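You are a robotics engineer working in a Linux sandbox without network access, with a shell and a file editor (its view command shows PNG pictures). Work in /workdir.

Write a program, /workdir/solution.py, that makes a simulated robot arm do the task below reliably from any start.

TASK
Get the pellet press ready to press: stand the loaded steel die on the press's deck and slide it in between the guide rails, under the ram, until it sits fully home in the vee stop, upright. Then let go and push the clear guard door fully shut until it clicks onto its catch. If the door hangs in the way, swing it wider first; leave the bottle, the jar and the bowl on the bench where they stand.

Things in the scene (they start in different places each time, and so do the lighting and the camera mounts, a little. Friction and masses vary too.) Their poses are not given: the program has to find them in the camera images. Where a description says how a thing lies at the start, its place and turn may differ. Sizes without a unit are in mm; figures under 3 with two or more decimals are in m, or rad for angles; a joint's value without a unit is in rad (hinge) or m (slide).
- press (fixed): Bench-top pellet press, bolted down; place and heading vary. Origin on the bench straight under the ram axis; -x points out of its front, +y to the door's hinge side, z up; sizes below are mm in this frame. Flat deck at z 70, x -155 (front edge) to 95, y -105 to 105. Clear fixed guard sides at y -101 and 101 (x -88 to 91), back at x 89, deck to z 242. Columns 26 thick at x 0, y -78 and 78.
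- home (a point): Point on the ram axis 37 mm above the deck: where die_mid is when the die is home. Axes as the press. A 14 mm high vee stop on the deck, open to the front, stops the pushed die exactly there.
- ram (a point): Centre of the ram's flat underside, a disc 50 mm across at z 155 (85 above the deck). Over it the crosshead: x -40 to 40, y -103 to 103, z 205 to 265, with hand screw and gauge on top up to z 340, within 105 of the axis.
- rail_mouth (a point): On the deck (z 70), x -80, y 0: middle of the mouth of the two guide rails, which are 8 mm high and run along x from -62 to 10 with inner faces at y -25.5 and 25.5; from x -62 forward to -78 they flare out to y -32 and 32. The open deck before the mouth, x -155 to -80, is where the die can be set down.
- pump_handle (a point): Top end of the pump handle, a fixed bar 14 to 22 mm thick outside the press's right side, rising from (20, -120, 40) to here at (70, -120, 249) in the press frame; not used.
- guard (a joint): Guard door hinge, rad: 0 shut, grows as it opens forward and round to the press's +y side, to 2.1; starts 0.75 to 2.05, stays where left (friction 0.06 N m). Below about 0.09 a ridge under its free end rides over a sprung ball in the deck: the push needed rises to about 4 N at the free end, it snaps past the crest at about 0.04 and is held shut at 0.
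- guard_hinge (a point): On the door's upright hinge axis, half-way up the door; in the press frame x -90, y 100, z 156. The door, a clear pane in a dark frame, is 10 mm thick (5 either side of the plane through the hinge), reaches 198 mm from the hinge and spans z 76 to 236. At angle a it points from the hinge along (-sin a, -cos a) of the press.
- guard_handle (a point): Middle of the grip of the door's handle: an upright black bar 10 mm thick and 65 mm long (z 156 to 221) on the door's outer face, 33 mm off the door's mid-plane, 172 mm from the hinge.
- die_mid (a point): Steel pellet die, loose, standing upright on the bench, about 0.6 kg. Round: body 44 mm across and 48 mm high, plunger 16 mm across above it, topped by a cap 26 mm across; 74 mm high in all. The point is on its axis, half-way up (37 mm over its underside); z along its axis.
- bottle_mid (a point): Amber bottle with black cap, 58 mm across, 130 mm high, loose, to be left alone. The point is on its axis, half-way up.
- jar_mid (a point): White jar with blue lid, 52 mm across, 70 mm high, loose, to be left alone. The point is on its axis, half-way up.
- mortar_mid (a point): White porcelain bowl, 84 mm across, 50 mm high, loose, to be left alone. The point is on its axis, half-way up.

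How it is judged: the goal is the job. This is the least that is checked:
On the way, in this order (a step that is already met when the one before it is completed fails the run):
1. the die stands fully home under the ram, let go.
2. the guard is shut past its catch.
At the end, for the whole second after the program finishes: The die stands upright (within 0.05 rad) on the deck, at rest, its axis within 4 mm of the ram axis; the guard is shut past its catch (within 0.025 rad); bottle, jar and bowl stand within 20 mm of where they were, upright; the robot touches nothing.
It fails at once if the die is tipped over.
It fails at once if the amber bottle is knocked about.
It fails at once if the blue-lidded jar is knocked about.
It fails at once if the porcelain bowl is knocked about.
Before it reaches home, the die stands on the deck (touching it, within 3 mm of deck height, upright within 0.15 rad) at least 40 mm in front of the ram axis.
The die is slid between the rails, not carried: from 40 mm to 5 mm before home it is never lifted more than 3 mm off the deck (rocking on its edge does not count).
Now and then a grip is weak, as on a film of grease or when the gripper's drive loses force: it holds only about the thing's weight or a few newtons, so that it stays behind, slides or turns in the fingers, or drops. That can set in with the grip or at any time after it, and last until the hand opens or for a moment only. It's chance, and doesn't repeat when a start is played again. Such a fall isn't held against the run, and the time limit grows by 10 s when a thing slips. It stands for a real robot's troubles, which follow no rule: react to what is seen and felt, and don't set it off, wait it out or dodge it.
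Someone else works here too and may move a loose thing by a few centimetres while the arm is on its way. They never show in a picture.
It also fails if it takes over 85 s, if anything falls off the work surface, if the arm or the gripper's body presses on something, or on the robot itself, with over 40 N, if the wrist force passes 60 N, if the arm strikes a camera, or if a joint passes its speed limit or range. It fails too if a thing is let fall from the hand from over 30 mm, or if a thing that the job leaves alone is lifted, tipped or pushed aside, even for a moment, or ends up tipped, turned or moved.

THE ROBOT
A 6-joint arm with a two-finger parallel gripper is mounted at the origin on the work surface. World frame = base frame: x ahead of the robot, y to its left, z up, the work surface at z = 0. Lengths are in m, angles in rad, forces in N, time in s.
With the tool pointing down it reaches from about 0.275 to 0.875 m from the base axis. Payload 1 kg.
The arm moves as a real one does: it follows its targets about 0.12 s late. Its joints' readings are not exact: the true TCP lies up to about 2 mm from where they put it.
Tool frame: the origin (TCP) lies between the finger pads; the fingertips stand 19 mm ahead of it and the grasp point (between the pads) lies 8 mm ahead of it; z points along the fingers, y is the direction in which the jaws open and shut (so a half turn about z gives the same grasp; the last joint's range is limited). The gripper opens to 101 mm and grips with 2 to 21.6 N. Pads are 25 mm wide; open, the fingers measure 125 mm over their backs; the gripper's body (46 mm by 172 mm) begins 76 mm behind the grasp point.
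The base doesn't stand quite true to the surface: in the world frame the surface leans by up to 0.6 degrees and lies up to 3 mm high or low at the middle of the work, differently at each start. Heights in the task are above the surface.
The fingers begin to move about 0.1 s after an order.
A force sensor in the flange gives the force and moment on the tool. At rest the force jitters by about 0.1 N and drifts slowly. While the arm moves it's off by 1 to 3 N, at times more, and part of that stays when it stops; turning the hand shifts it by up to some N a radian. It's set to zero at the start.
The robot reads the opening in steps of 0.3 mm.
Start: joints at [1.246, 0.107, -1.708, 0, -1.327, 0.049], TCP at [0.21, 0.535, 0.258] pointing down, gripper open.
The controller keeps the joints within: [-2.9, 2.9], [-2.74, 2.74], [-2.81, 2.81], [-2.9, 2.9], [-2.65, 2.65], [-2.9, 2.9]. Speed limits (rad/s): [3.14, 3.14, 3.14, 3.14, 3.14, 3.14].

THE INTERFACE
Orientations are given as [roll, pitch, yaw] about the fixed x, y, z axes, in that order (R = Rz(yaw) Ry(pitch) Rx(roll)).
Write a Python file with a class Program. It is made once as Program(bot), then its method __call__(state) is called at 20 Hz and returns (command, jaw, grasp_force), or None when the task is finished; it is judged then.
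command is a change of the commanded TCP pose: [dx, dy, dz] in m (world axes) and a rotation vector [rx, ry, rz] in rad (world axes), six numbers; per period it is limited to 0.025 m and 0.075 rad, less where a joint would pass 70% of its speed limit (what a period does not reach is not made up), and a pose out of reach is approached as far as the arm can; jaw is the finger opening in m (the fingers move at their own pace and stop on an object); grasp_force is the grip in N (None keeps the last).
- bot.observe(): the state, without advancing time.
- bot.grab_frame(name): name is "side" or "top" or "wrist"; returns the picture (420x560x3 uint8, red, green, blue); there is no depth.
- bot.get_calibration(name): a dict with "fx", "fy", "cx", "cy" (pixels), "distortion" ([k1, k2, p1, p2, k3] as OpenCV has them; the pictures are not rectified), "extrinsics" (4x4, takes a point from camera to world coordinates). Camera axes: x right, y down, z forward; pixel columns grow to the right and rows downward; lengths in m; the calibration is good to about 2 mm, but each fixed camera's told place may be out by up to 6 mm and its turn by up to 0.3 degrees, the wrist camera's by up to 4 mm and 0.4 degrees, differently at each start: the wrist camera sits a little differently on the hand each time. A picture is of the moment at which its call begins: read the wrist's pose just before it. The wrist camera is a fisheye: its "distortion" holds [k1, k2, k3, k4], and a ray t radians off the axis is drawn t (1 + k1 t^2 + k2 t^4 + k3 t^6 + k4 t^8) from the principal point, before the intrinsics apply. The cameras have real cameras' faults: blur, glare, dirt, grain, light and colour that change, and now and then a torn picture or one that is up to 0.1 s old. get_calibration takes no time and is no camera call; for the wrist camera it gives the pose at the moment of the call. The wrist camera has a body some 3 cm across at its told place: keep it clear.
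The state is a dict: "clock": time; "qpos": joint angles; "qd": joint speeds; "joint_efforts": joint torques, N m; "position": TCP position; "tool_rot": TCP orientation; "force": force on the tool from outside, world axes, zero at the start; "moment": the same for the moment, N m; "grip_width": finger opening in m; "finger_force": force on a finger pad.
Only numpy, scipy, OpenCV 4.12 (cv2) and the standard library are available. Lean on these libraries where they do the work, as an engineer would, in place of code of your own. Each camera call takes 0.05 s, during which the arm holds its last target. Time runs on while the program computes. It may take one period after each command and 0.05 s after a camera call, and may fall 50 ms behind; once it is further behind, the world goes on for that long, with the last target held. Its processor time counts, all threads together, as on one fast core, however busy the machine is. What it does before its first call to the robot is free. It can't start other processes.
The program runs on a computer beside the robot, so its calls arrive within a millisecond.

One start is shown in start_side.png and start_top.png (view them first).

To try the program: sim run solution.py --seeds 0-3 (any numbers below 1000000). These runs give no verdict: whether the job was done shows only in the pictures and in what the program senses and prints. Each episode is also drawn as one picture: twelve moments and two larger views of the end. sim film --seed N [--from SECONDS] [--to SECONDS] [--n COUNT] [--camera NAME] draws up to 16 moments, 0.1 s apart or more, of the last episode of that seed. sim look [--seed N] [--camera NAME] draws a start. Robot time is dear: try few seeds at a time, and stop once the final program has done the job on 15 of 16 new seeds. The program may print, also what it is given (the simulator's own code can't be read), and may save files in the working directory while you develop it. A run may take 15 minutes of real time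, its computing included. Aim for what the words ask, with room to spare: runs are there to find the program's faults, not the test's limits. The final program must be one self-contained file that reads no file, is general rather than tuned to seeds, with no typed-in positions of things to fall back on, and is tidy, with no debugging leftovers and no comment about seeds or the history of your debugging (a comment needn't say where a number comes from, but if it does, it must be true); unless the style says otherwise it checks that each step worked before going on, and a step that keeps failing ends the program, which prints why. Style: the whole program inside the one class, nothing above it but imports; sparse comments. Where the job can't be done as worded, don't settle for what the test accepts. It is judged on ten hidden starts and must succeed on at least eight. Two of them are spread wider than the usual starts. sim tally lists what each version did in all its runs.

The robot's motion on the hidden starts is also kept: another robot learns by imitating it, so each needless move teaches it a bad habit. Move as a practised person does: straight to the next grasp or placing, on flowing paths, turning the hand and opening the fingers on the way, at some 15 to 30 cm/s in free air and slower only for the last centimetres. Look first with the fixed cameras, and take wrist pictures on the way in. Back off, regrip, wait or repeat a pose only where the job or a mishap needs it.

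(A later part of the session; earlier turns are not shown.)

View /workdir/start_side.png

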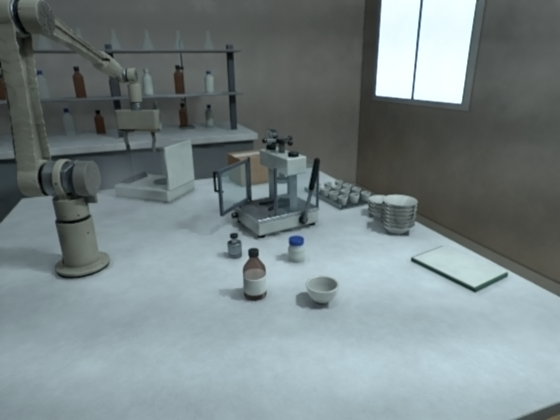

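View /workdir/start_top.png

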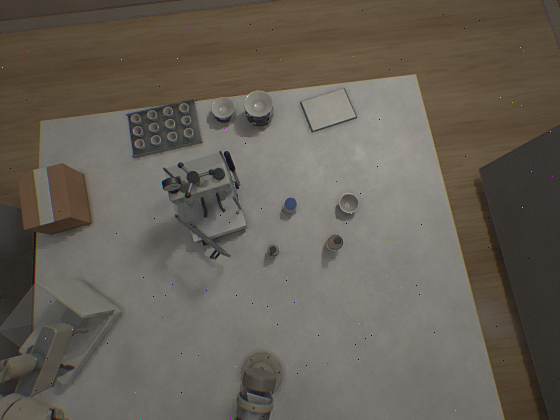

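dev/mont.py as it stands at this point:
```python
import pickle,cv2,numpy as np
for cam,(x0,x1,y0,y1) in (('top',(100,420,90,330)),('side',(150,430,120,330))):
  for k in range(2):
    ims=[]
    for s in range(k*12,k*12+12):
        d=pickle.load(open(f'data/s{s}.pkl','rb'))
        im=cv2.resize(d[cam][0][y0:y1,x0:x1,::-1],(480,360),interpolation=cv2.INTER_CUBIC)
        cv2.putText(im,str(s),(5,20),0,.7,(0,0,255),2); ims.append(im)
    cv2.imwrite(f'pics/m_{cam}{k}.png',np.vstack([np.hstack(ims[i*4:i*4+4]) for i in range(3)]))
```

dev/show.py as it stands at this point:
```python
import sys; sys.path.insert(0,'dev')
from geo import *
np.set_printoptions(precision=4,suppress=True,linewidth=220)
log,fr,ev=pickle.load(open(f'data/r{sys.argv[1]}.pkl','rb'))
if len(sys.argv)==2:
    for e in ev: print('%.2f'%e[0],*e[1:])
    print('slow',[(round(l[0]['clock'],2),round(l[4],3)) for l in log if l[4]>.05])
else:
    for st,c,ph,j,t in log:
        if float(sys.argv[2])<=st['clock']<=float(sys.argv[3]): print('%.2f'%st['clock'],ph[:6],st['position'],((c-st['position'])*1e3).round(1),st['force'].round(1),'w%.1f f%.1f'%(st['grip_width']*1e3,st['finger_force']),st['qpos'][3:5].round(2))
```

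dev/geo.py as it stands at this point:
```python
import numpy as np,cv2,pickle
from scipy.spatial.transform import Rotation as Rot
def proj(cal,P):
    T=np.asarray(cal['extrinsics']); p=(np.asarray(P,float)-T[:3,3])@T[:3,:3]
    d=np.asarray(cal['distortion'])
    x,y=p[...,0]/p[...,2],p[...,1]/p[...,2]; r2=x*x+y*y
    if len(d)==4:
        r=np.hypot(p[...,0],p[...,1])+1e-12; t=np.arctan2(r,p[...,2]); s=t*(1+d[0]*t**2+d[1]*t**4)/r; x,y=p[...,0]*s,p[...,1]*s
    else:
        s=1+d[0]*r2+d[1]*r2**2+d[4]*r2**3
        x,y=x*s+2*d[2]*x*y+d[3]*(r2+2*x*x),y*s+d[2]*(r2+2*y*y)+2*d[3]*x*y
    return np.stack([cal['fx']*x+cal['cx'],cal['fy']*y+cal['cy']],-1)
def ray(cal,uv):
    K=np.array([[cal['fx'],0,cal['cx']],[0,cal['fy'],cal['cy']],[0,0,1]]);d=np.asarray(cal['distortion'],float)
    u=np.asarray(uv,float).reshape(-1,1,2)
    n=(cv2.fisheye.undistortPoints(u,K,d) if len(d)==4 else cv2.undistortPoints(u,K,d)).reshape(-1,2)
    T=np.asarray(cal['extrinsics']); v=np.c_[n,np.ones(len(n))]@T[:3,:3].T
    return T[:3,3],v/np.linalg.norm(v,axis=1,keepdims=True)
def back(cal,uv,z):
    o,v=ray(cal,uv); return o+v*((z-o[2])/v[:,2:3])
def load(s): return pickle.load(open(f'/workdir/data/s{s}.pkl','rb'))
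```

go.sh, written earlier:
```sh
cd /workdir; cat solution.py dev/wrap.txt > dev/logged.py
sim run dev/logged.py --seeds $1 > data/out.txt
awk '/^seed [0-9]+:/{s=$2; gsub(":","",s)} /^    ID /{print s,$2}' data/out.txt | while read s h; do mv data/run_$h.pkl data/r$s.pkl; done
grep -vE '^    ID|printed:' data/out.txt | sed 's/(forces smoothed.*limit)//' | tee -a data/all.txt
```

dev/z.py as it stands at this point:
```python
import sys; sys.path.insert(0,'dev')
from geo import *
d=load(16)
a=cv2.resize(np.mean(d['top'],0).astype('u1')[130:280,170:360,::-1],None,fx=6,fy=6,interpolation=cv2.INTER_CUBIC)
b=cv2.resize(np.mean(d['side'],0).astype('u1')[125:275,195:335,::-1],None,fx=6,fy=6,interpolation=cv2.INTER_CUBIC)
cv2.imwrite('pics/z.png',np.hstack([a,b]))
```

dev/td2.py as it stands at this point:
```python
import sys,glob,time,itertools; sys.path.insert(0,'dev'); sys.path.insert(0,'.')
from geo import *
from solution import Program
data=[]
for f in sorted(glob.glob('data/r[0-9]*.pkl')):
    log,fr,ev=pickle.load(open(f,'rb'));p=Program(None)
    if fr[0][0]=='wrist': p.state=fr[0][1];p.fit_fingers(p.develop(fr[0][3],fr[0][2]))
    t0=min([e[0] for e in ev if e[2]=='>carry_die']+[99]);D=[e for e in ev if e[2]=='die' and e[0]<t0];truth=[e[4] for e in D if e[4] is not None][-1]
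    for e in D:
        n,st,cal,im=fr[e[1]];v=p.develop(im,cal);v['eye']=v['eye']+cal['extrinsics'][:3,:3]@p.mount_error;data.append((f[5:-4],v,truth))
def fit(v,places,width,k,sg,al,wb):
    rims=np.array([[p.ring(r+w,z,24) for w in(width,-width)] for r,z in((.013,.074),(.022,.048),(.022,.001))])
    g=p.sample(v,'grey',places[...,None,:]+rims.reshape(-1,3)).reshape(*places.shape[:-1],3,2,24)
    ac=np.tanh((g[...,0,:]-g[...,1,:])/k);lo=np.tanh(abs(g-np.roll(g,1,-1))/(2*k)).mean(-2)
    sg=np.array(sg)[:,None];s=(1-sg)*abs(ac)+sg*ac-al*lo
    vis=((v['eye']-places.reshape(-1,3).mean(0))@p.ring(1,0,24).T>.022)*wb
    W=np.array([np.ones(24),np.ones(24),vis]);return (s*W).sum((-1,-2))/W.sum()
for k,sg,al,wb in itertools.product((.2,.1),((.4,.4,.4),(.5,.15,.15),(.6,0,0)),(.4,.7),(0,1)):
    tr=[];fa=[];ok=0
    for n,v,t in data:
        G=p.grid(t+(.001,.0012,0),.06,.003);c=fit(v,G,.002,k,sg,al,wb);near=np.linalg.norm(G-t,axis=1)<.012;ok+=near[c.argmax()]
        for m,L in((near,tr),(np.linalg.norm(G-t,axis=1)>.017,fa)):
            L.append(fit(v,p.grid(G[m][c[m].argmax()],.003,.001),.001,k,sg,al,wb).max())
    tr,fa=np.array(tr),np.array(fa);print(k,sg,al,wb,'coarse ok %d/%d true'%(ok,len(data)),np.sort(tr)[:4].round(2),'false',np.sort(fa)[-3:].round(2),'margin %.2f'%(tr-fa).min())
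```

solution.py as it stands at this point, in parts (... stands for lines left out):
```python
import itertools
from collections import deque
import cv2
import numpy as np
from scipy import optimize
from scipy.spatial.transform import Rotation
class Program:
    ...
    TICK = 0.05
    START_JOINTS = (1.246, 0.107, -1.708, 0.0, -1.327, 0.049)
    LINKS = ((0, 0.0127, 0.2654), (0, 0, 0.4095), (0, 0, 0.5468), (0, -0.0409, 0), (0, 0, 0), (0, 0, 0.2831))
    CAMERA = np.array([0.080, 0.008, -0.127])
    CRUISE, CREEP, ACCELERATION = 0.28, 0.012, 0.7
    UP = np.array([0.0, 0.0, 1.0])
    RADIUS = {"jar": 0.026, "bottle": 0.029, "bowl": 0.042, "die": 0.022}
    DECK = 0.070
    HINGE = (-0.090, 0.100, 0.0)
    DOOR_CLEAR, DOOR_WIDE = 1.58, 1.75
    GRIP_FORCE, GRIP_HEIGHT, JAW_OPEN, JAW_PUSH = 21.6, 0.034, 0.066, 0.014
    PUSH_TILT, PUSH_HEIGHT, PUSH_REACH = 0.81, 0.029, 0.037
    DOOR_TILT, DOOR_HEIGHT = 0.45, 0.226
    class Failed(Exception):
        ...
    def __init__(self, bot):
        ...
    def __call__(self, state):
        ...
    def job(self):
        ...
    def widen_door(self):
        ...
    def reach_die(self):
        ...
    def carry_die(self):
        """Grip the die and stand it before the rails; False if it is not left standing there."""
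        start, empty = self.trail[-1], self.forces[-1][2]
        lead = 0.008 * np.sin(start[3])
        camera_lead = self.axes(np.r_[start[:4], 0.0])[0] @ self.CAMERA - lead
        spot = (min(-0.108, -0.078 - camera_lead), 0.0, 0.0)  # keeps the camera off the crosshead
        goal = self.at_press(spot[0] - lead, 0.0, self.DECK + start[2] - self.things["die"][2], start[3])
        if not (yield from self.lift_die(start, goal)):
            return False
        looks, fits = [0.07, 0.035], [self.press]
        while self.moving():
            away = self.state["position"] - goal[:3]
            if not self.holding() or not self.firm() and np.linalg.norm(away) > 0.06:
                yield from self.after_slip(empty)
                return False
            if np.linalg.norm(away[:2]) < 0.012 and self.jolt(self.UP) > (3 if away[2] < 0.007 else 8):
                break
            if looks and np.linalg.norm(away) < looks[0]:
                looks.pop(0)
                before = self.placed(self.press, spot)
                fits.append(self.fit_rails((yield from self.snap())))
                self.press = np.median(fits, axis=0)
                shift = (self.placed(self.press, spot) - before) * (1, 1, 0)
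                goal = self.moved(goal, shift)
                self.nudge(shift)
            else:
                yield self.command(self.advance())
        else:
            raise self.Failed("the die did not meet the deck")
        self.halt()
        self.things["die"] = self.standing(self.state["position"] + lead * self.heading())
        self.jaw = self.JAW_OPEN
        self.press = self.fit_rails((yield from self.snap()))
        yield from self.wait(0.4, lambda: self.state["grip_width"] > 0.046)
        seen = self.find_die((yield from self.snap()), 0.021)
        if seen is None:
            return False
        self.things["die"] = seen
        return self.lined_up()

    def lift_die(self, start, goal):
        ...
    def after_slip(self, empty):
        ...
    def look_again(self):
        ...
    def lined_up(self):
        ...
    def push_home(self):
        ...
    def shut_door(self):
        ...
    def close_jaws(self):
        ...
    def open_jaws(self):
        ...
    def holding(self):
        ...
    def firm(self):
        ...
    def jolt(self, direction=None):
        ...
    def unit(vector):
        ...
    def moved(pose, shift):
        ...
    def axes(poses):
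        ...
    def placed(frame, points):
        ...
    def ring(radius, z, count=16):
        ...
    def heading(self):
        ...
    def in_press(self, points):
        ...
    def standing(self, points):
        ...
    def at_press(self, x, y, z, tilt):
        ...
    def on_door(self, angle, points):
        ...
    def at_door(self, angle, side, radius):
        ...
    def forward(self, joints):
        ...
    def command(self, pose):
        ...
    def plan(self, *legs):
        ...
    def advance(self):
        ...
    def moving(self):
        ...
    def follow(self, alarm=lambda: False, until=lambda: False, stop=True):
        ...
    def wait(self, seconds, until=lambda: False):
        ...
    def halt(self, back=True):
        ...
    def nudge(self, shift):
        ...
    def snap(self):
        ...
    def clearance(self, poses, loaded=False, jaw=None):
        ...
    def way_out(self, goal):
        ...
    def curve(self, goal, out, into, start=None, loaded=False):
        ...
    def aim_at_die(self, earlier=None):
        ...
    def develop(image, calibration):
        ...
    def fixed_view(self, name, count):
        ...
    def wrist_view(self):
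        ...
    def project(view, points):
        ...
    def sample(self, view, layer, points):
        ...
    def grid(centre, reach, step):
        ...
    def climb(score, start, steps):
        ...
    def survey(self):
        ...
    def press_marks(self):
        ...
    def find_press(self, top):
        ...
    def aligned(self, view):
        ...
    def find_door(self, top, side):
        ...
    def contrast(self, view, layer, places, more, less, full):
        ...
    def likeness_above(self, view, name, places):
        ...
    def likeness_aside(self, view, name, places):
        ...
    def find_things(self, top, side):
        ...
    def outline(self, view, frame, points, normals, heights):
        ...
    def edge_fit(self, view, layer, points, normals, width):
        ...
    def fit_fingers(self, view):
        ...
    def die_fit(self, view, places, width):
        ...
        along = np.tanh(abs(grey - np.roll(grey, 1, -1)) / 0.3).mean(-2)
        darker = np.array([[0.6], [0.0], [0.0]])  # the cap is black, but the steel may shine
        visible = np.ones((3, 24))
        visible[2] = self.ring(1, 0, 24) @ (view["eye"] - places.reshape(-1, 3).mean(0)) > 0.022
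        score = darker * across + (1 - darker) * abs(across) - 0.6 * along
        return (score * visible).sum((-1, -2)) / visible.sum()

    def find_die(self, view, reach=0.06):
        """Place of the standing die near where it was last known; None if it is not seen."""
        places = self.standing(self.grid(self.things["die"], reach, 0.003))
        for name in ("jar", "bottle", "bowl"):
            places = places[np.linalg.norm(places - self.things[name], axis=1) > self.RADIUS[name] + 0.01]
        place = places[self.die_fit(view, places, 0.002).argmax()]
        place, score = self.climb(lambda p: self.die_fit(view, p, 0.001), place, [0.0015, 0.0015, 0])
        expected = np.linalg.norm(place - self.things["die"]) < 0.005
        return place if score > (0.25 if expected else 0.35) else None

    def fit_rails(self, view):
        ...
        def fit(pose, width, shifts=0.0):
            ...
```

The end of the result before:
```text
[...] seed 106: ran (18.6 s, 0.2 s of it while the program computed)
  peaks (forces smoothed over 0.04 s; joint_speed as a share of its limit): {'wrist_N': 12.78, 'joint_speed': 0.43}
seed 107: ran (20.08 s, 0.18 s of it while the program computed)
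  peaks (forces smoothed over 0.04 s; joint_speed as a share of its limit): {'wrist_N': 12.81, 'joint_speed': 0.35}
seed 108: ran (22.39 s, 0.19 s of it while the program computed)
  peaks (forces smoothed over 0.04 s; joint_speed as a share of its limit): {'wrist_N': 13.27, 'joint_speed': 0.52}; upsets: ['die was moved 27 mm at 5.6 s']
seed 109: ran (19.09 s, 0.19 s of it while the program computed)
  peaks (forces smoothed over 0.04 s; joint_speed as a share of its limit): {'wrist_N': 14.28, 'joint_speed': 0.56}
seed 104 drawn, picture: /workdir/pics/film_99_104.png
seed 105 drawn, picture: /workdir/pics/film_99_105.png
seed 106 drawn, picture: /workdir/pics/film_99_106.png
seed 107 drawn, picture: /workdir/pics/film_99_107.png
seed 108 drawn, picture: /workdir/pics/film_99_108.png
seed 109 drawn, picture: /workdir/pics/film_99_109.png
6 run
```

```bash
cd /workdir && cat > dev/mont.py <<'E'
import sys,glob,cv2,numpy as np
rows=[]
for s in sys.argv[1:]:
    im=cv2.imread(sorted(glob.glob(f'pics/film_*_{s}.png'))[-1])
    r=np.hstack([cv2.resize(im[675:1125,:600],(480,360)),cv2.resize(im[70:200,60:240],(498,360)),cv2.resize(im[520:650,960:1140],(498,360))])
    cv2.putText(r,s,(5,350),0,1,(0,255,255),2); rows.append(r)
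cv2.imwrite('pics/z.png',np.vstack(rows))
E
python3 dev/mont.py 104 105 106 && cp pics/z.png pics/z1.png && python3 dev/mont.py 107 108 109
```

View /workdir/pics/z1.png

View /workdir/pics/z.png

View /workdir/pics/film_99_104.png

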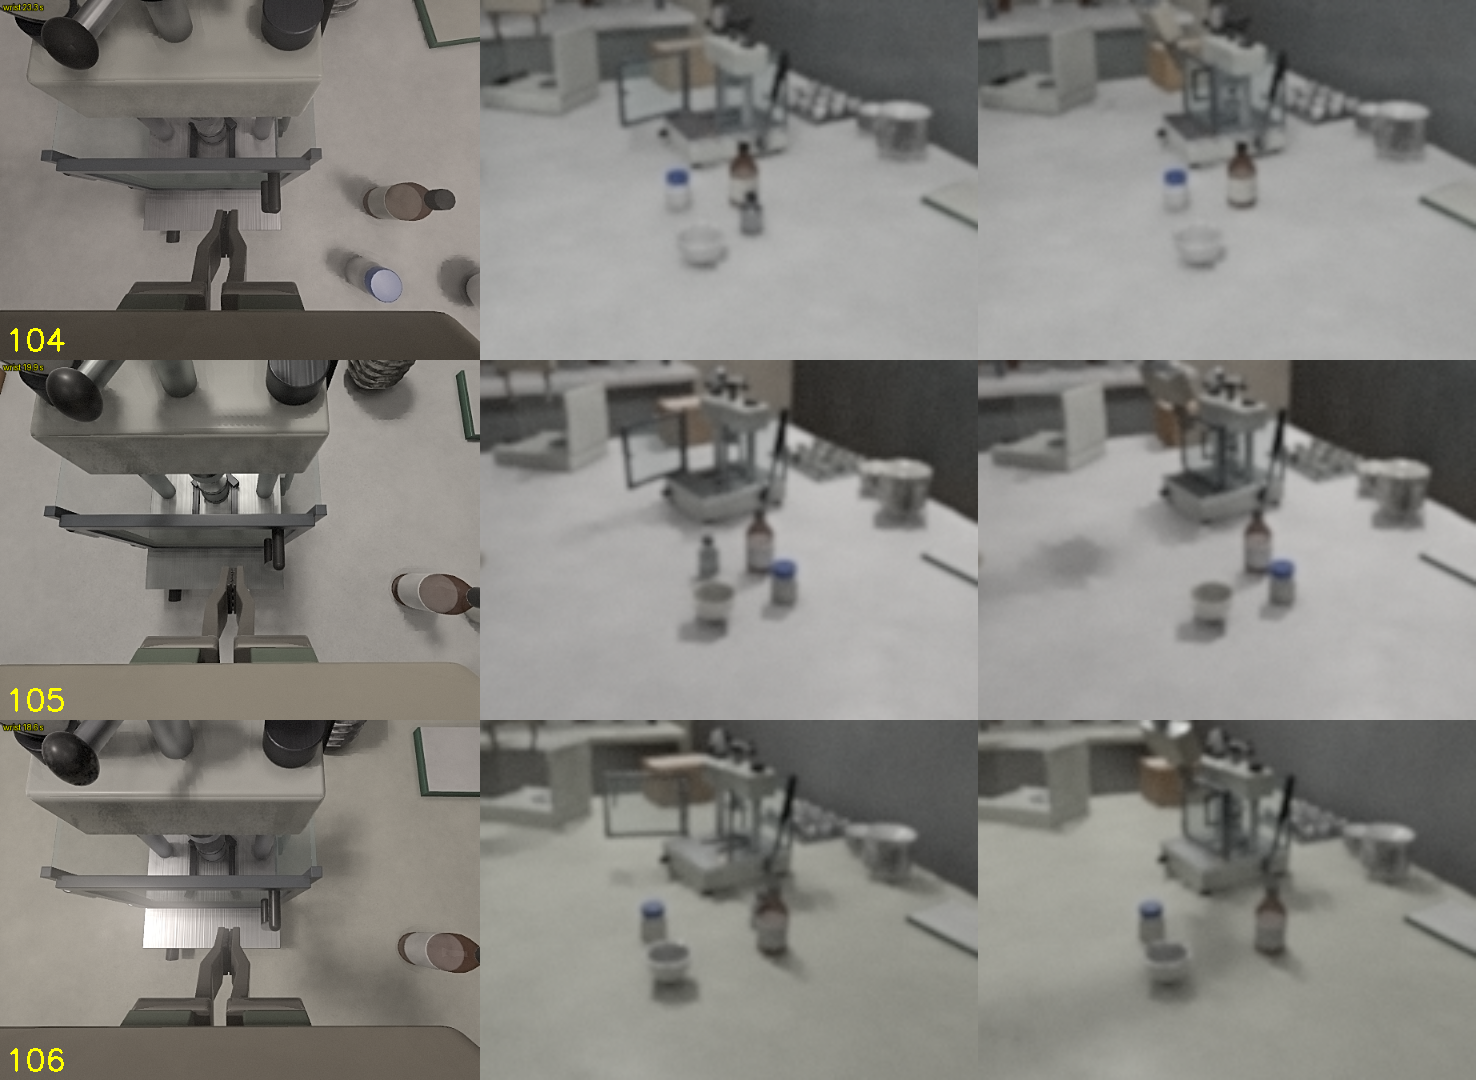

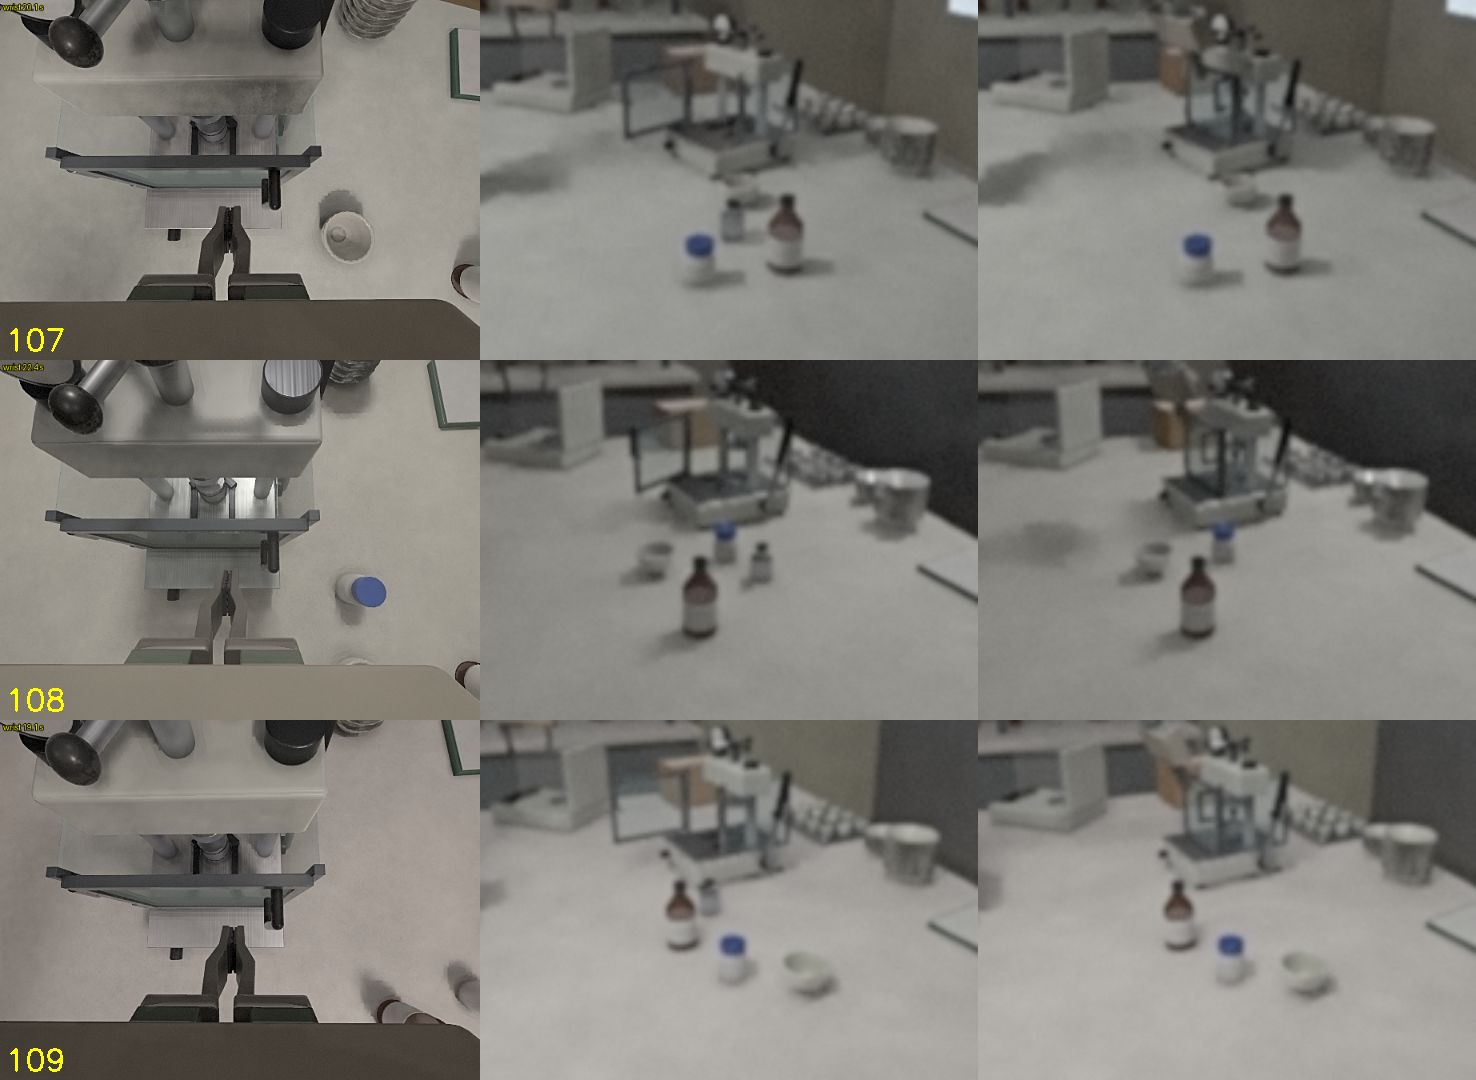

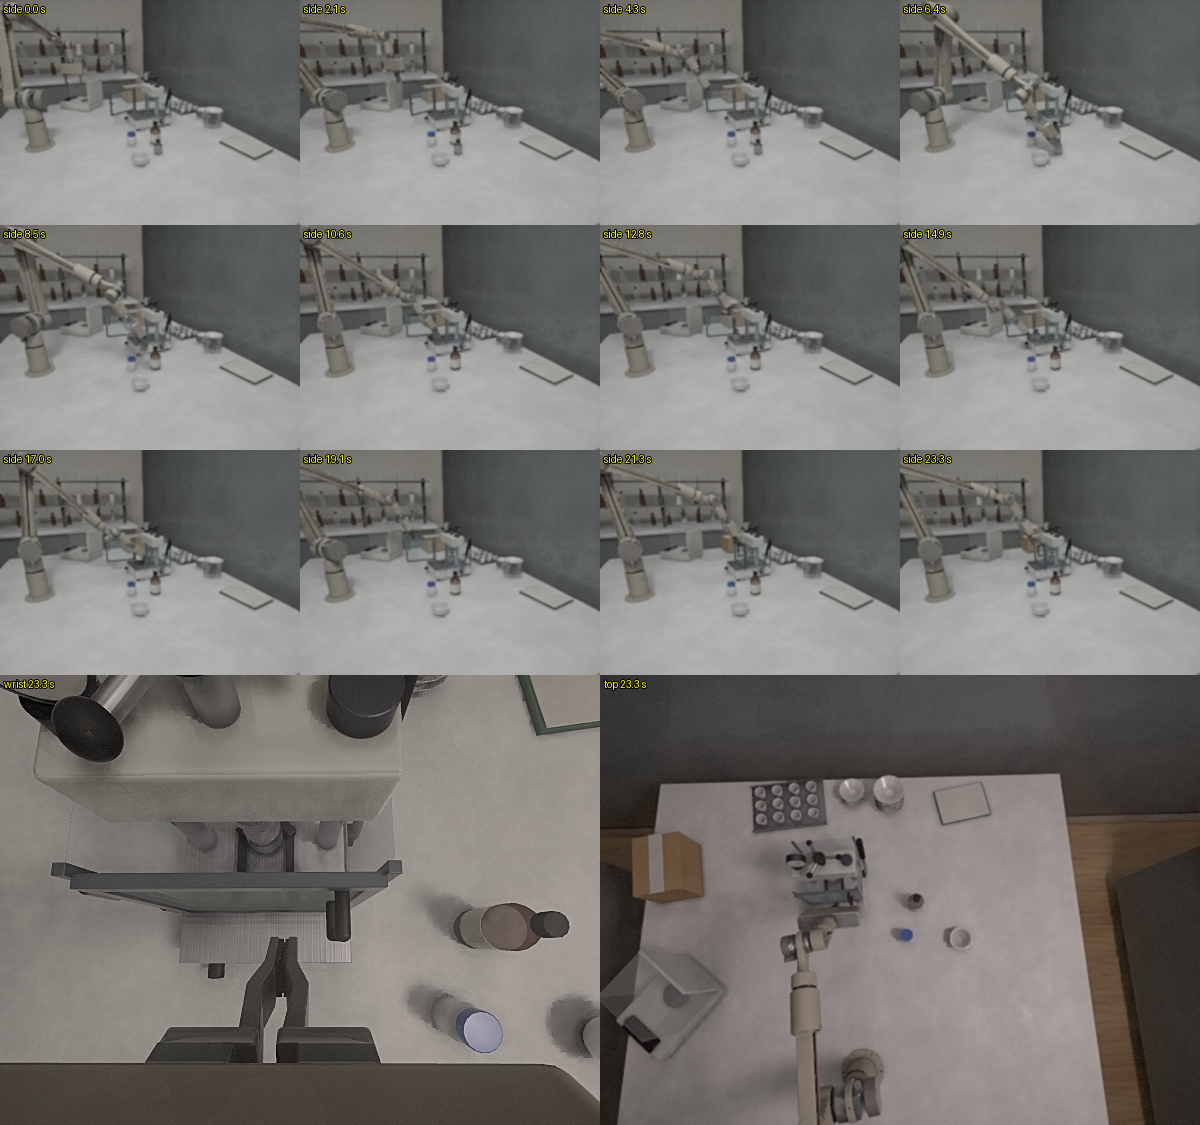

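```bash
cd /workdir && sed -i 's/^cd \/workdir; cat solution.py dev\/wrap.txt/cd \/workdir; sed -e "s\/^        expected = np.linalg\/        self.score = score; expected = np.linalg\/" -e "s\/^        return pose if score > 0.28\/        self.score = score; return pose if score > 0.28\/" solution.py | cat - dev\/wrap.txt/' dev/go.sh && head -1 dev/go.sh && bash dev/go.sh 104 && python3 dev/show.py 104
```

```text
cd /workdir; sed -e "s/^        expected = np.linalg/        self.score = score; expected = np.linalg/" -e "s/^        return pose if score > 0.28/        self.score = score; return pose if score > 0.28/" solution.py | cat - dev/wrap.txt > dev/logged.py; echo "INJ = ${2:-None}" >> dev/logged.py
seed 104: ran (23.36 s, 0.31 s of it while the program computed)
  peaks : {'wrist_N': 12.98, 'joint_speed': 0.52}
seed 104 drawn, picture: /workdir/pics/film_100_104.png
1 run
0.00 6 door 1.24
0.00 6 survey [ 0.0016 -0.0016 -0.0004] [0.6879 0.0971 0.     0.0605] 1.24 {'jar': array([ 0.466, -0.17 ]), 'bottle': array([ 0.586, -0.206]), 'bowl': array([ 0.45, -0.37]), 'die': array([ 0.566, -0.306])}
0.00 6 >widen_door
0.00 6 curve [0.298 0.221 0.144 0.121 0.082 0.056 0.044 0.036 0.025 0.032]
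3.71 6 >reach_die
3.71 6 curve [0.023 0.057 0.12  0.109 0.095 0.079 0.062 0.044 0.047 0.03 ]
3.71 6 aim [ 0.562  -0.3068  0.0409  0.54    0.2044] [0.0279]
5.81 7 die [ 0.566 -0.306  0.   ] [ 0.5712 -0.3115  0.    ] 0.5572385888241617
6.11 8 die [ 0.5712 -0.3115  0.    ] [ 0.5709 -0.3116  0.    ] 0.6195988290730798
6.41 9 die [ 0.5711 -0.3115  0.    ] [ 0.5709 -0.3116  0.    ] 0.7018243026620937
6.71 10 die [ 0.5709 -0.3116  0.    ] [ 0.5715 -0.3117  0.    ] 0.5708347112949317
7.01 10 >carry_die
7.01 10 >close_jaws
7.06 12 door 1.73
7.36 12 curve [0.037 0.027 0.022 0.031 0.051 0.083 0.067 0.06  0.051 0.024]
9.96 13 rails [0.6879 0.0971 0.     0.0605] [ 0.6954  0.1009 -0.001   0.0643] 0.8125171065330505
10.26 14 rails [ 0.6916  0.099  -0.0005  0.0624] [0.6903 0.0957 0.0054 0.0667] 0.9000951051712036
10.91 14 halt [-0.1064  0.0014  0.1198] [-3.2375 -1.4412  5.5331]
10.96 15 rails [0.6903 0.0971 0.     0.0643] [0.692  0.096  0.0049 0.0659] 0.9124892950057983
11.11 16 die [0.5882 0.092  0.07  ] None 0.30094850291255476
11.11 16 >look_again
11.11 16 curve [0.016 0.022 0.026 0.028 0.03  0.03  0.033 0.031 0.039 0.046]
12.96 17 die [0.5882 0.092  0.07  ] [0.5879 0.0908 0.0749] 0.7105775592693439
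12.96 17 >push_home
16.76 17 halt [-0.0387 -0.0005  0.0984] [-11.3651  -1.6265   4.6931]
16.76 17 >shut_door
16.76 17 curve [0.019 0.038 0.056 0.04  0.059 0.068 0.069 0.059 0.038 0.024]
21.46 17 halt [-0.1111 -0.0352  0.2263] [-9.4183 -1.9173  5.4899]
slow [(0.0, 0.481), (5.81, 0.053), (6.11, 0.057), (6.41, 0.056), (6.71, 0.053), (9.96, 0.057), (10.26, 0.057), (10.96, 0.056), (11.11, 0.066), (12.96, 0.275)]
```

```bash
cd /workdir && cat > dev/rel.py <<'E'
import sys,glob; sys.path.insert(0,'dev'); sys.path.insert(0,'.')
from geo import *
import cv2
src=open('solution.py').read().replace("        expected = np.linalg","        self.score=score; self.place=place; expected = np.linalg")
exec(src)
np.set_printoptions(precision=1,suppress=True,linewidth=220)
ims=[]
for f in sorted(glob.glob('data/r[0-9]*.pkl')):
    try: log,fr,ev=pickle.load(open(f,'rb'))
    except Exception as e: continue
    sv=[e for e in ev if e[2]=='survey']
    for a,b in zip(ev,ev[1:]):
        if a[2]=='rails' and b[2]=='die' and sv:
            p=Program(None); p.mount_error=sv[0][3]; p.press=a[4]; p.things={k:np.r_[v,0] for k,v in sv[0][6].items()}; p.things['die']=b[3]
            n,st,cal,im=fr[b[1]]
            v=p.develop(im,cal); v['eye']=v['eye']+np.asarray(cal['extrinsics'])[:3,:3]@p.mount_error
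            r=p.find_die(v,0.021)
            print(f,round(float(p.score),2),(p.place-b[3])*1e3,p.in_press(p.place)*1e3,r is not None,round(st['grip_width']*1e3))
            if p.score<0.45:
                im=im.copy()
                for rad,z in((.013,.074),(.022,.048)):
                    for u,w in zip(*p.project(v,p.place+p.ring(rad,z,24))): cv2.circle(im,(int(u),int(w)),1,(255,0,0),-1)
                ims.append(im[:,:,::-1])
cv2.imwrite('pics/z.png',np.hstack(ims[:3]))
E
python3 dev/rel.py
```

View /workdir/pics/z.png

```text
data/r0.pkl 0.47 [-0.2 -0.1 -0.8] [-102.    -0.1   70. ] True 52
Traceback (most recent call last):
  File "/workdir/dev/rel.py", line 14, in <module>
    p=Program(None); p.mount_error=sv[0][3]; p.press=a[4]; p.things={k:np.r_[v,0] for k,v in sv[0][6].items()}; p.things['die']=b[3]
                                                                                             ~~~~~^^^
IndexError: tuple index out of range
```

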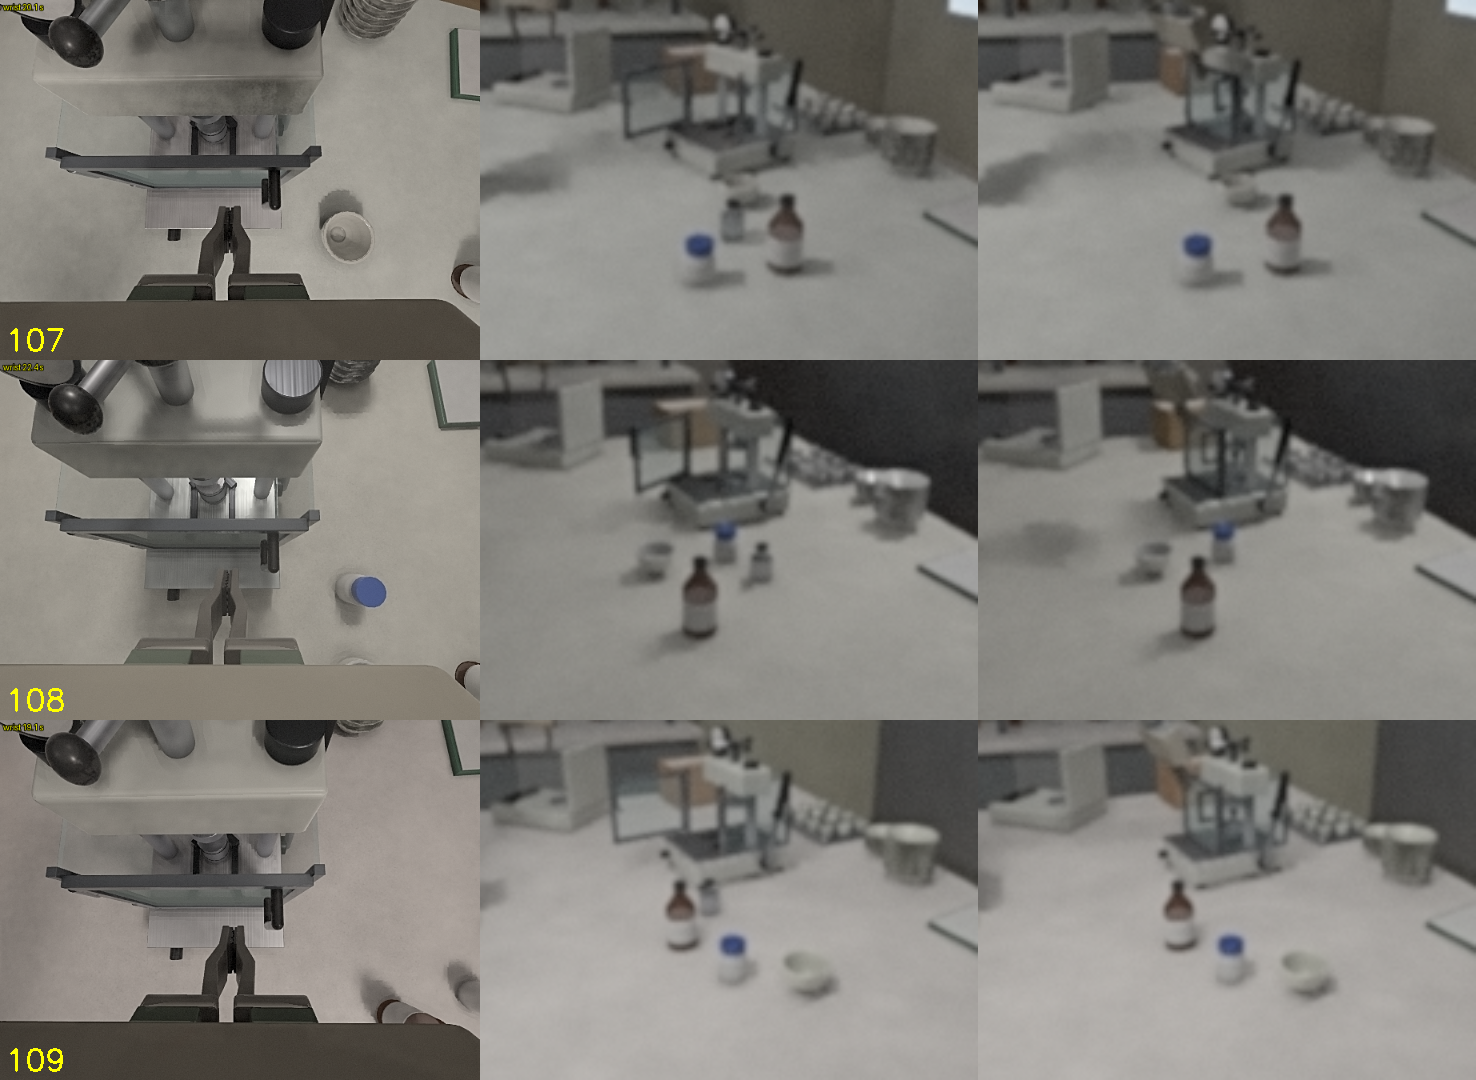

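```bash
cd /workdir && sed -i "s/sv=\[e for e in ev if e\[2\]=='survey'\]/sv=[e for e in ev if e[2]=='survey' and len(e)>6]/" dev/rel.py && python3 dev/rel.py
```

View /workdir/pics/z.png

```text
data/r0.pkl 0.47 [-0.2 -0.1 -0.8] [-102.    -0.1   70. ] True 52
data/r10.pkl 0.56 [5.5 0.8 1.9] [-100.1    0.2   70. ] True 52
data/r104.pkl 0.3 [-1.7 11.2  4.9] [-104.7   14.1   70. ] False 52
data/r18.pkl 0.55 [ 2.6 -0.  -0.5] [-111.9    0.1   70. ] True 52
data/r30.pkl 0.52 [ 2.1  0.8 -1. ] [-104.9    0.6   70. ] True 52
data/r47.pkl 0.47 [ 1.7  1.5 -0.2] [-106.3    1.4   70. ] True 52
data/r51.pkl 0.41 [ 1.2 -0.8 -0.2] [-104.3    2.7   70. ] True 52
data/r59.pkl 0.6 [ 0.9  1.1 -0.4] [-101.     0.2   70. ] True 52
data/r6.pkl 0.65 [ 0.8 -0.2 -0.1] [-106.9   -0.9   70. ] True 52
data/r8.pkl 0.66 [ 3.5  0.7 -1. ] [-103.1   -2.1   70. ] True 52
```

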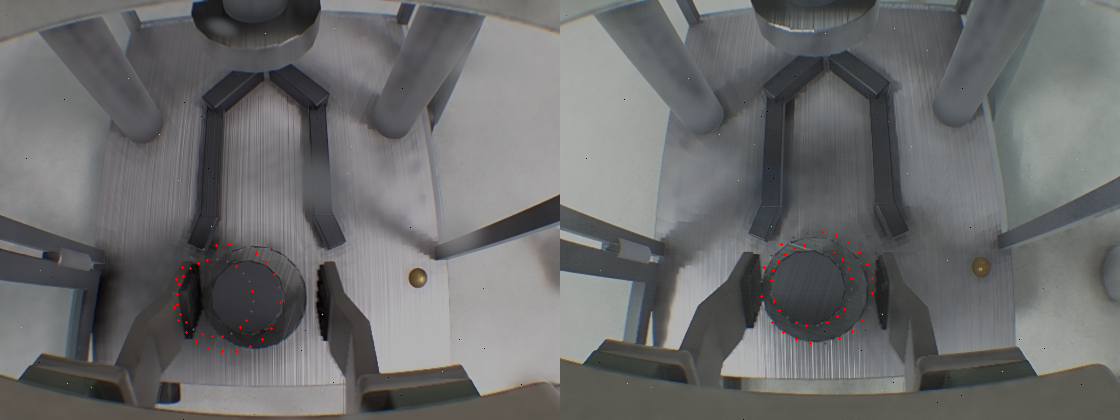

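```bash
cd /workdir && cat > dev/rel2.py <<'E'
import sys,glob; sys.path.insert(0,'dev'); sys.path.insert(0,'.')
from geo import *
from solution import Program
np.set_printoptions(precision=2,suppress=True,linewidth=220)
for f in sorted(glob.glob('data/r[0-9]*.pkl')):
    log,fr,ev=pickle.load(open(f,'rb'))
    sv=[e for e in ev if e[2]=='survey' and len(e)>6]
    for a,b in zip(ev,ev[1:]):
        if a[2]=='rails' and b[2]=='die' and sv:
            p=Program(None); p.mount_error=sv[0][3]; p.press=a[4]
            n,st,cal,im=fr[b[1]]
            v=p.develop(im,cal); v['eye']=v['eye']+np.asarray(cal['extrinsics'])[:3,:3]@p.mount_error
            g=p.standing(b[3]); P=p.grid(g,0.021,0.003); d=p.in_press(P)-p.in_press(g)
            P=P[abs(d[:,1])<0.004]
            s=p.die_fit(v,P,0.002); pl,sc=p.climb(lambda q:p.die_fit(v,q,0.001),P[s.argmax()],[.0015,.0015,0])
            print(f,round(sc,2),(p.in_press(pl)-p.in_press(g))*1e3,'far best',s[np.linalg.norm(P-pl,axis=1)>.008].max().round(2),s.max().round(2))
E
python3 dev/rel2.py
```

```text
data/r0.pkl 0.47 [-0.15 -0.06  0.  ] far best 0.35 0.64
data/r10.pkl 0.56 [5.59 0.36 0.  ] far best 0.3 0.57
data/r104.pkl 0.34 [-4.52 -3.03  0.  ] far best 0.32 0.44
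data/r18.pkl 0.55 [ 2.64 -0.17  0.  ] far best 0.32 0.63
data/r30.pkl 0.52 [2.27 0.19 0.  ] far best 0.27 0.43
data/r47.pkl 0.47 [1.76 1.38 0.  ] far best 0.3 0.48
data/r51.pkl 0.41 [ 1.14 -0.96  0.  ] far best 0.3 0.47
data/r59.pkl 0.6 [1.12 0.89 0.  ] far best 0.28 0.72
data/r6.pkl 0.65 [ 0.78 -0.3   0.  ] far best 0.36 0.61
data/r8.pkl 0.66 [ 3.52 -0.58  0.  ] far best 0.34 0.72
```

```bash
cd /workdir && python3 - <<'E'
s=open('solution.py').read()
def rep(a,b,n=1):
    global s
    assert s.count(a)==n,(a,s.count(a))
    s=s.replace(a,b)
rep("seen = self.find_die((yield from self.snap()), 0.021)\n","seen = self.find_die((yield from self.snap()), 0.021, aside=0.004)  # the jaws have centred it\n")
rep("def find_die(self, view, reach=0.06):","def find_die(self, view, reach=0.06, aside=np.inf):")
rep("""reach, 0.003))
        for name""","""reach, 0.003))
        places = places[abs((places - self.things["die"]) @ np.cross(self.UP, self.heading())) < aside]
        for name""")
rep("""np.linalg.norm(place - self.things["die"]) < 0.005""","""np.linalg.norm((place - self.things["die"])[:2]) < 0.007""")
open('solution.py','w').write(s)
E
sed -i 's/p.find_die(v,0.021)/p.find_die(v,0.021,0.004)/' dev/rel.py; python3 dev/rel.py; awk 'length>120' solution.py; grep -n "find_die" solution.py dev/fake.py
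```

```text
data/r0.pkl 0.47 [-0.2 -0.1 -0.8] [-102.    -0.1   70. ] True 52
data/r10.pkl 0.56 [5.5 0.8 1.9] [-100.1    0.2   70. ] True 52
data/r104.pkl 0.34 [-4.3 -3.3  4.9] [-108.3   -0.2   70. ] True 52
data/r18.pkl 0.55 [ 2.6 -0.  -0.5] [-111.9    0.1   70. ] True 52
data/r30.pkl 0.52 [ 2.1  0.8 -1. ] [-104.9    0.6   70. ] True 52
data/r47.pkl 0.47 [ 1.7  1.5 -0.2] [-106.3    1.4   70. ] True 52
data/r51.pkl 0.41 [ 1.2 -0.8 -0.2] [-104.3    2.7   70. ] True 52
data/r59.pkl 0.6 [ 0.9  1.1 -0.4] [-101.     0.2   70. ] True 52
data/r6.pkl 0.65 [ 0.8 -0.2 -0.1] [-106.9   -0.9   70. ] True 52
data/r8.pkl 0.66 [ 3.5  0.7 -1. ] [-103.1   -2.1   70. ] True 52
solution.py:101:            seen = self.find_die((yield from self.snap()))
solution.py:104:                seen = self.find_die((yield from self.snap()))  # a second picture rules out a stale one
solution.py:152:        seen = self.find_die((yield from self.snap()), 0.021, aside=0.004)  # the jaws have centred it
solution.py:218:            seen = self.find_die((yield from self.snap()), 0.14)
solution.py:744:    def find_die(self, view, reach=0.06, aside=np.inf):
dev/fake.py:16:        def find_die(s,v,r=0): return die.copy()
```

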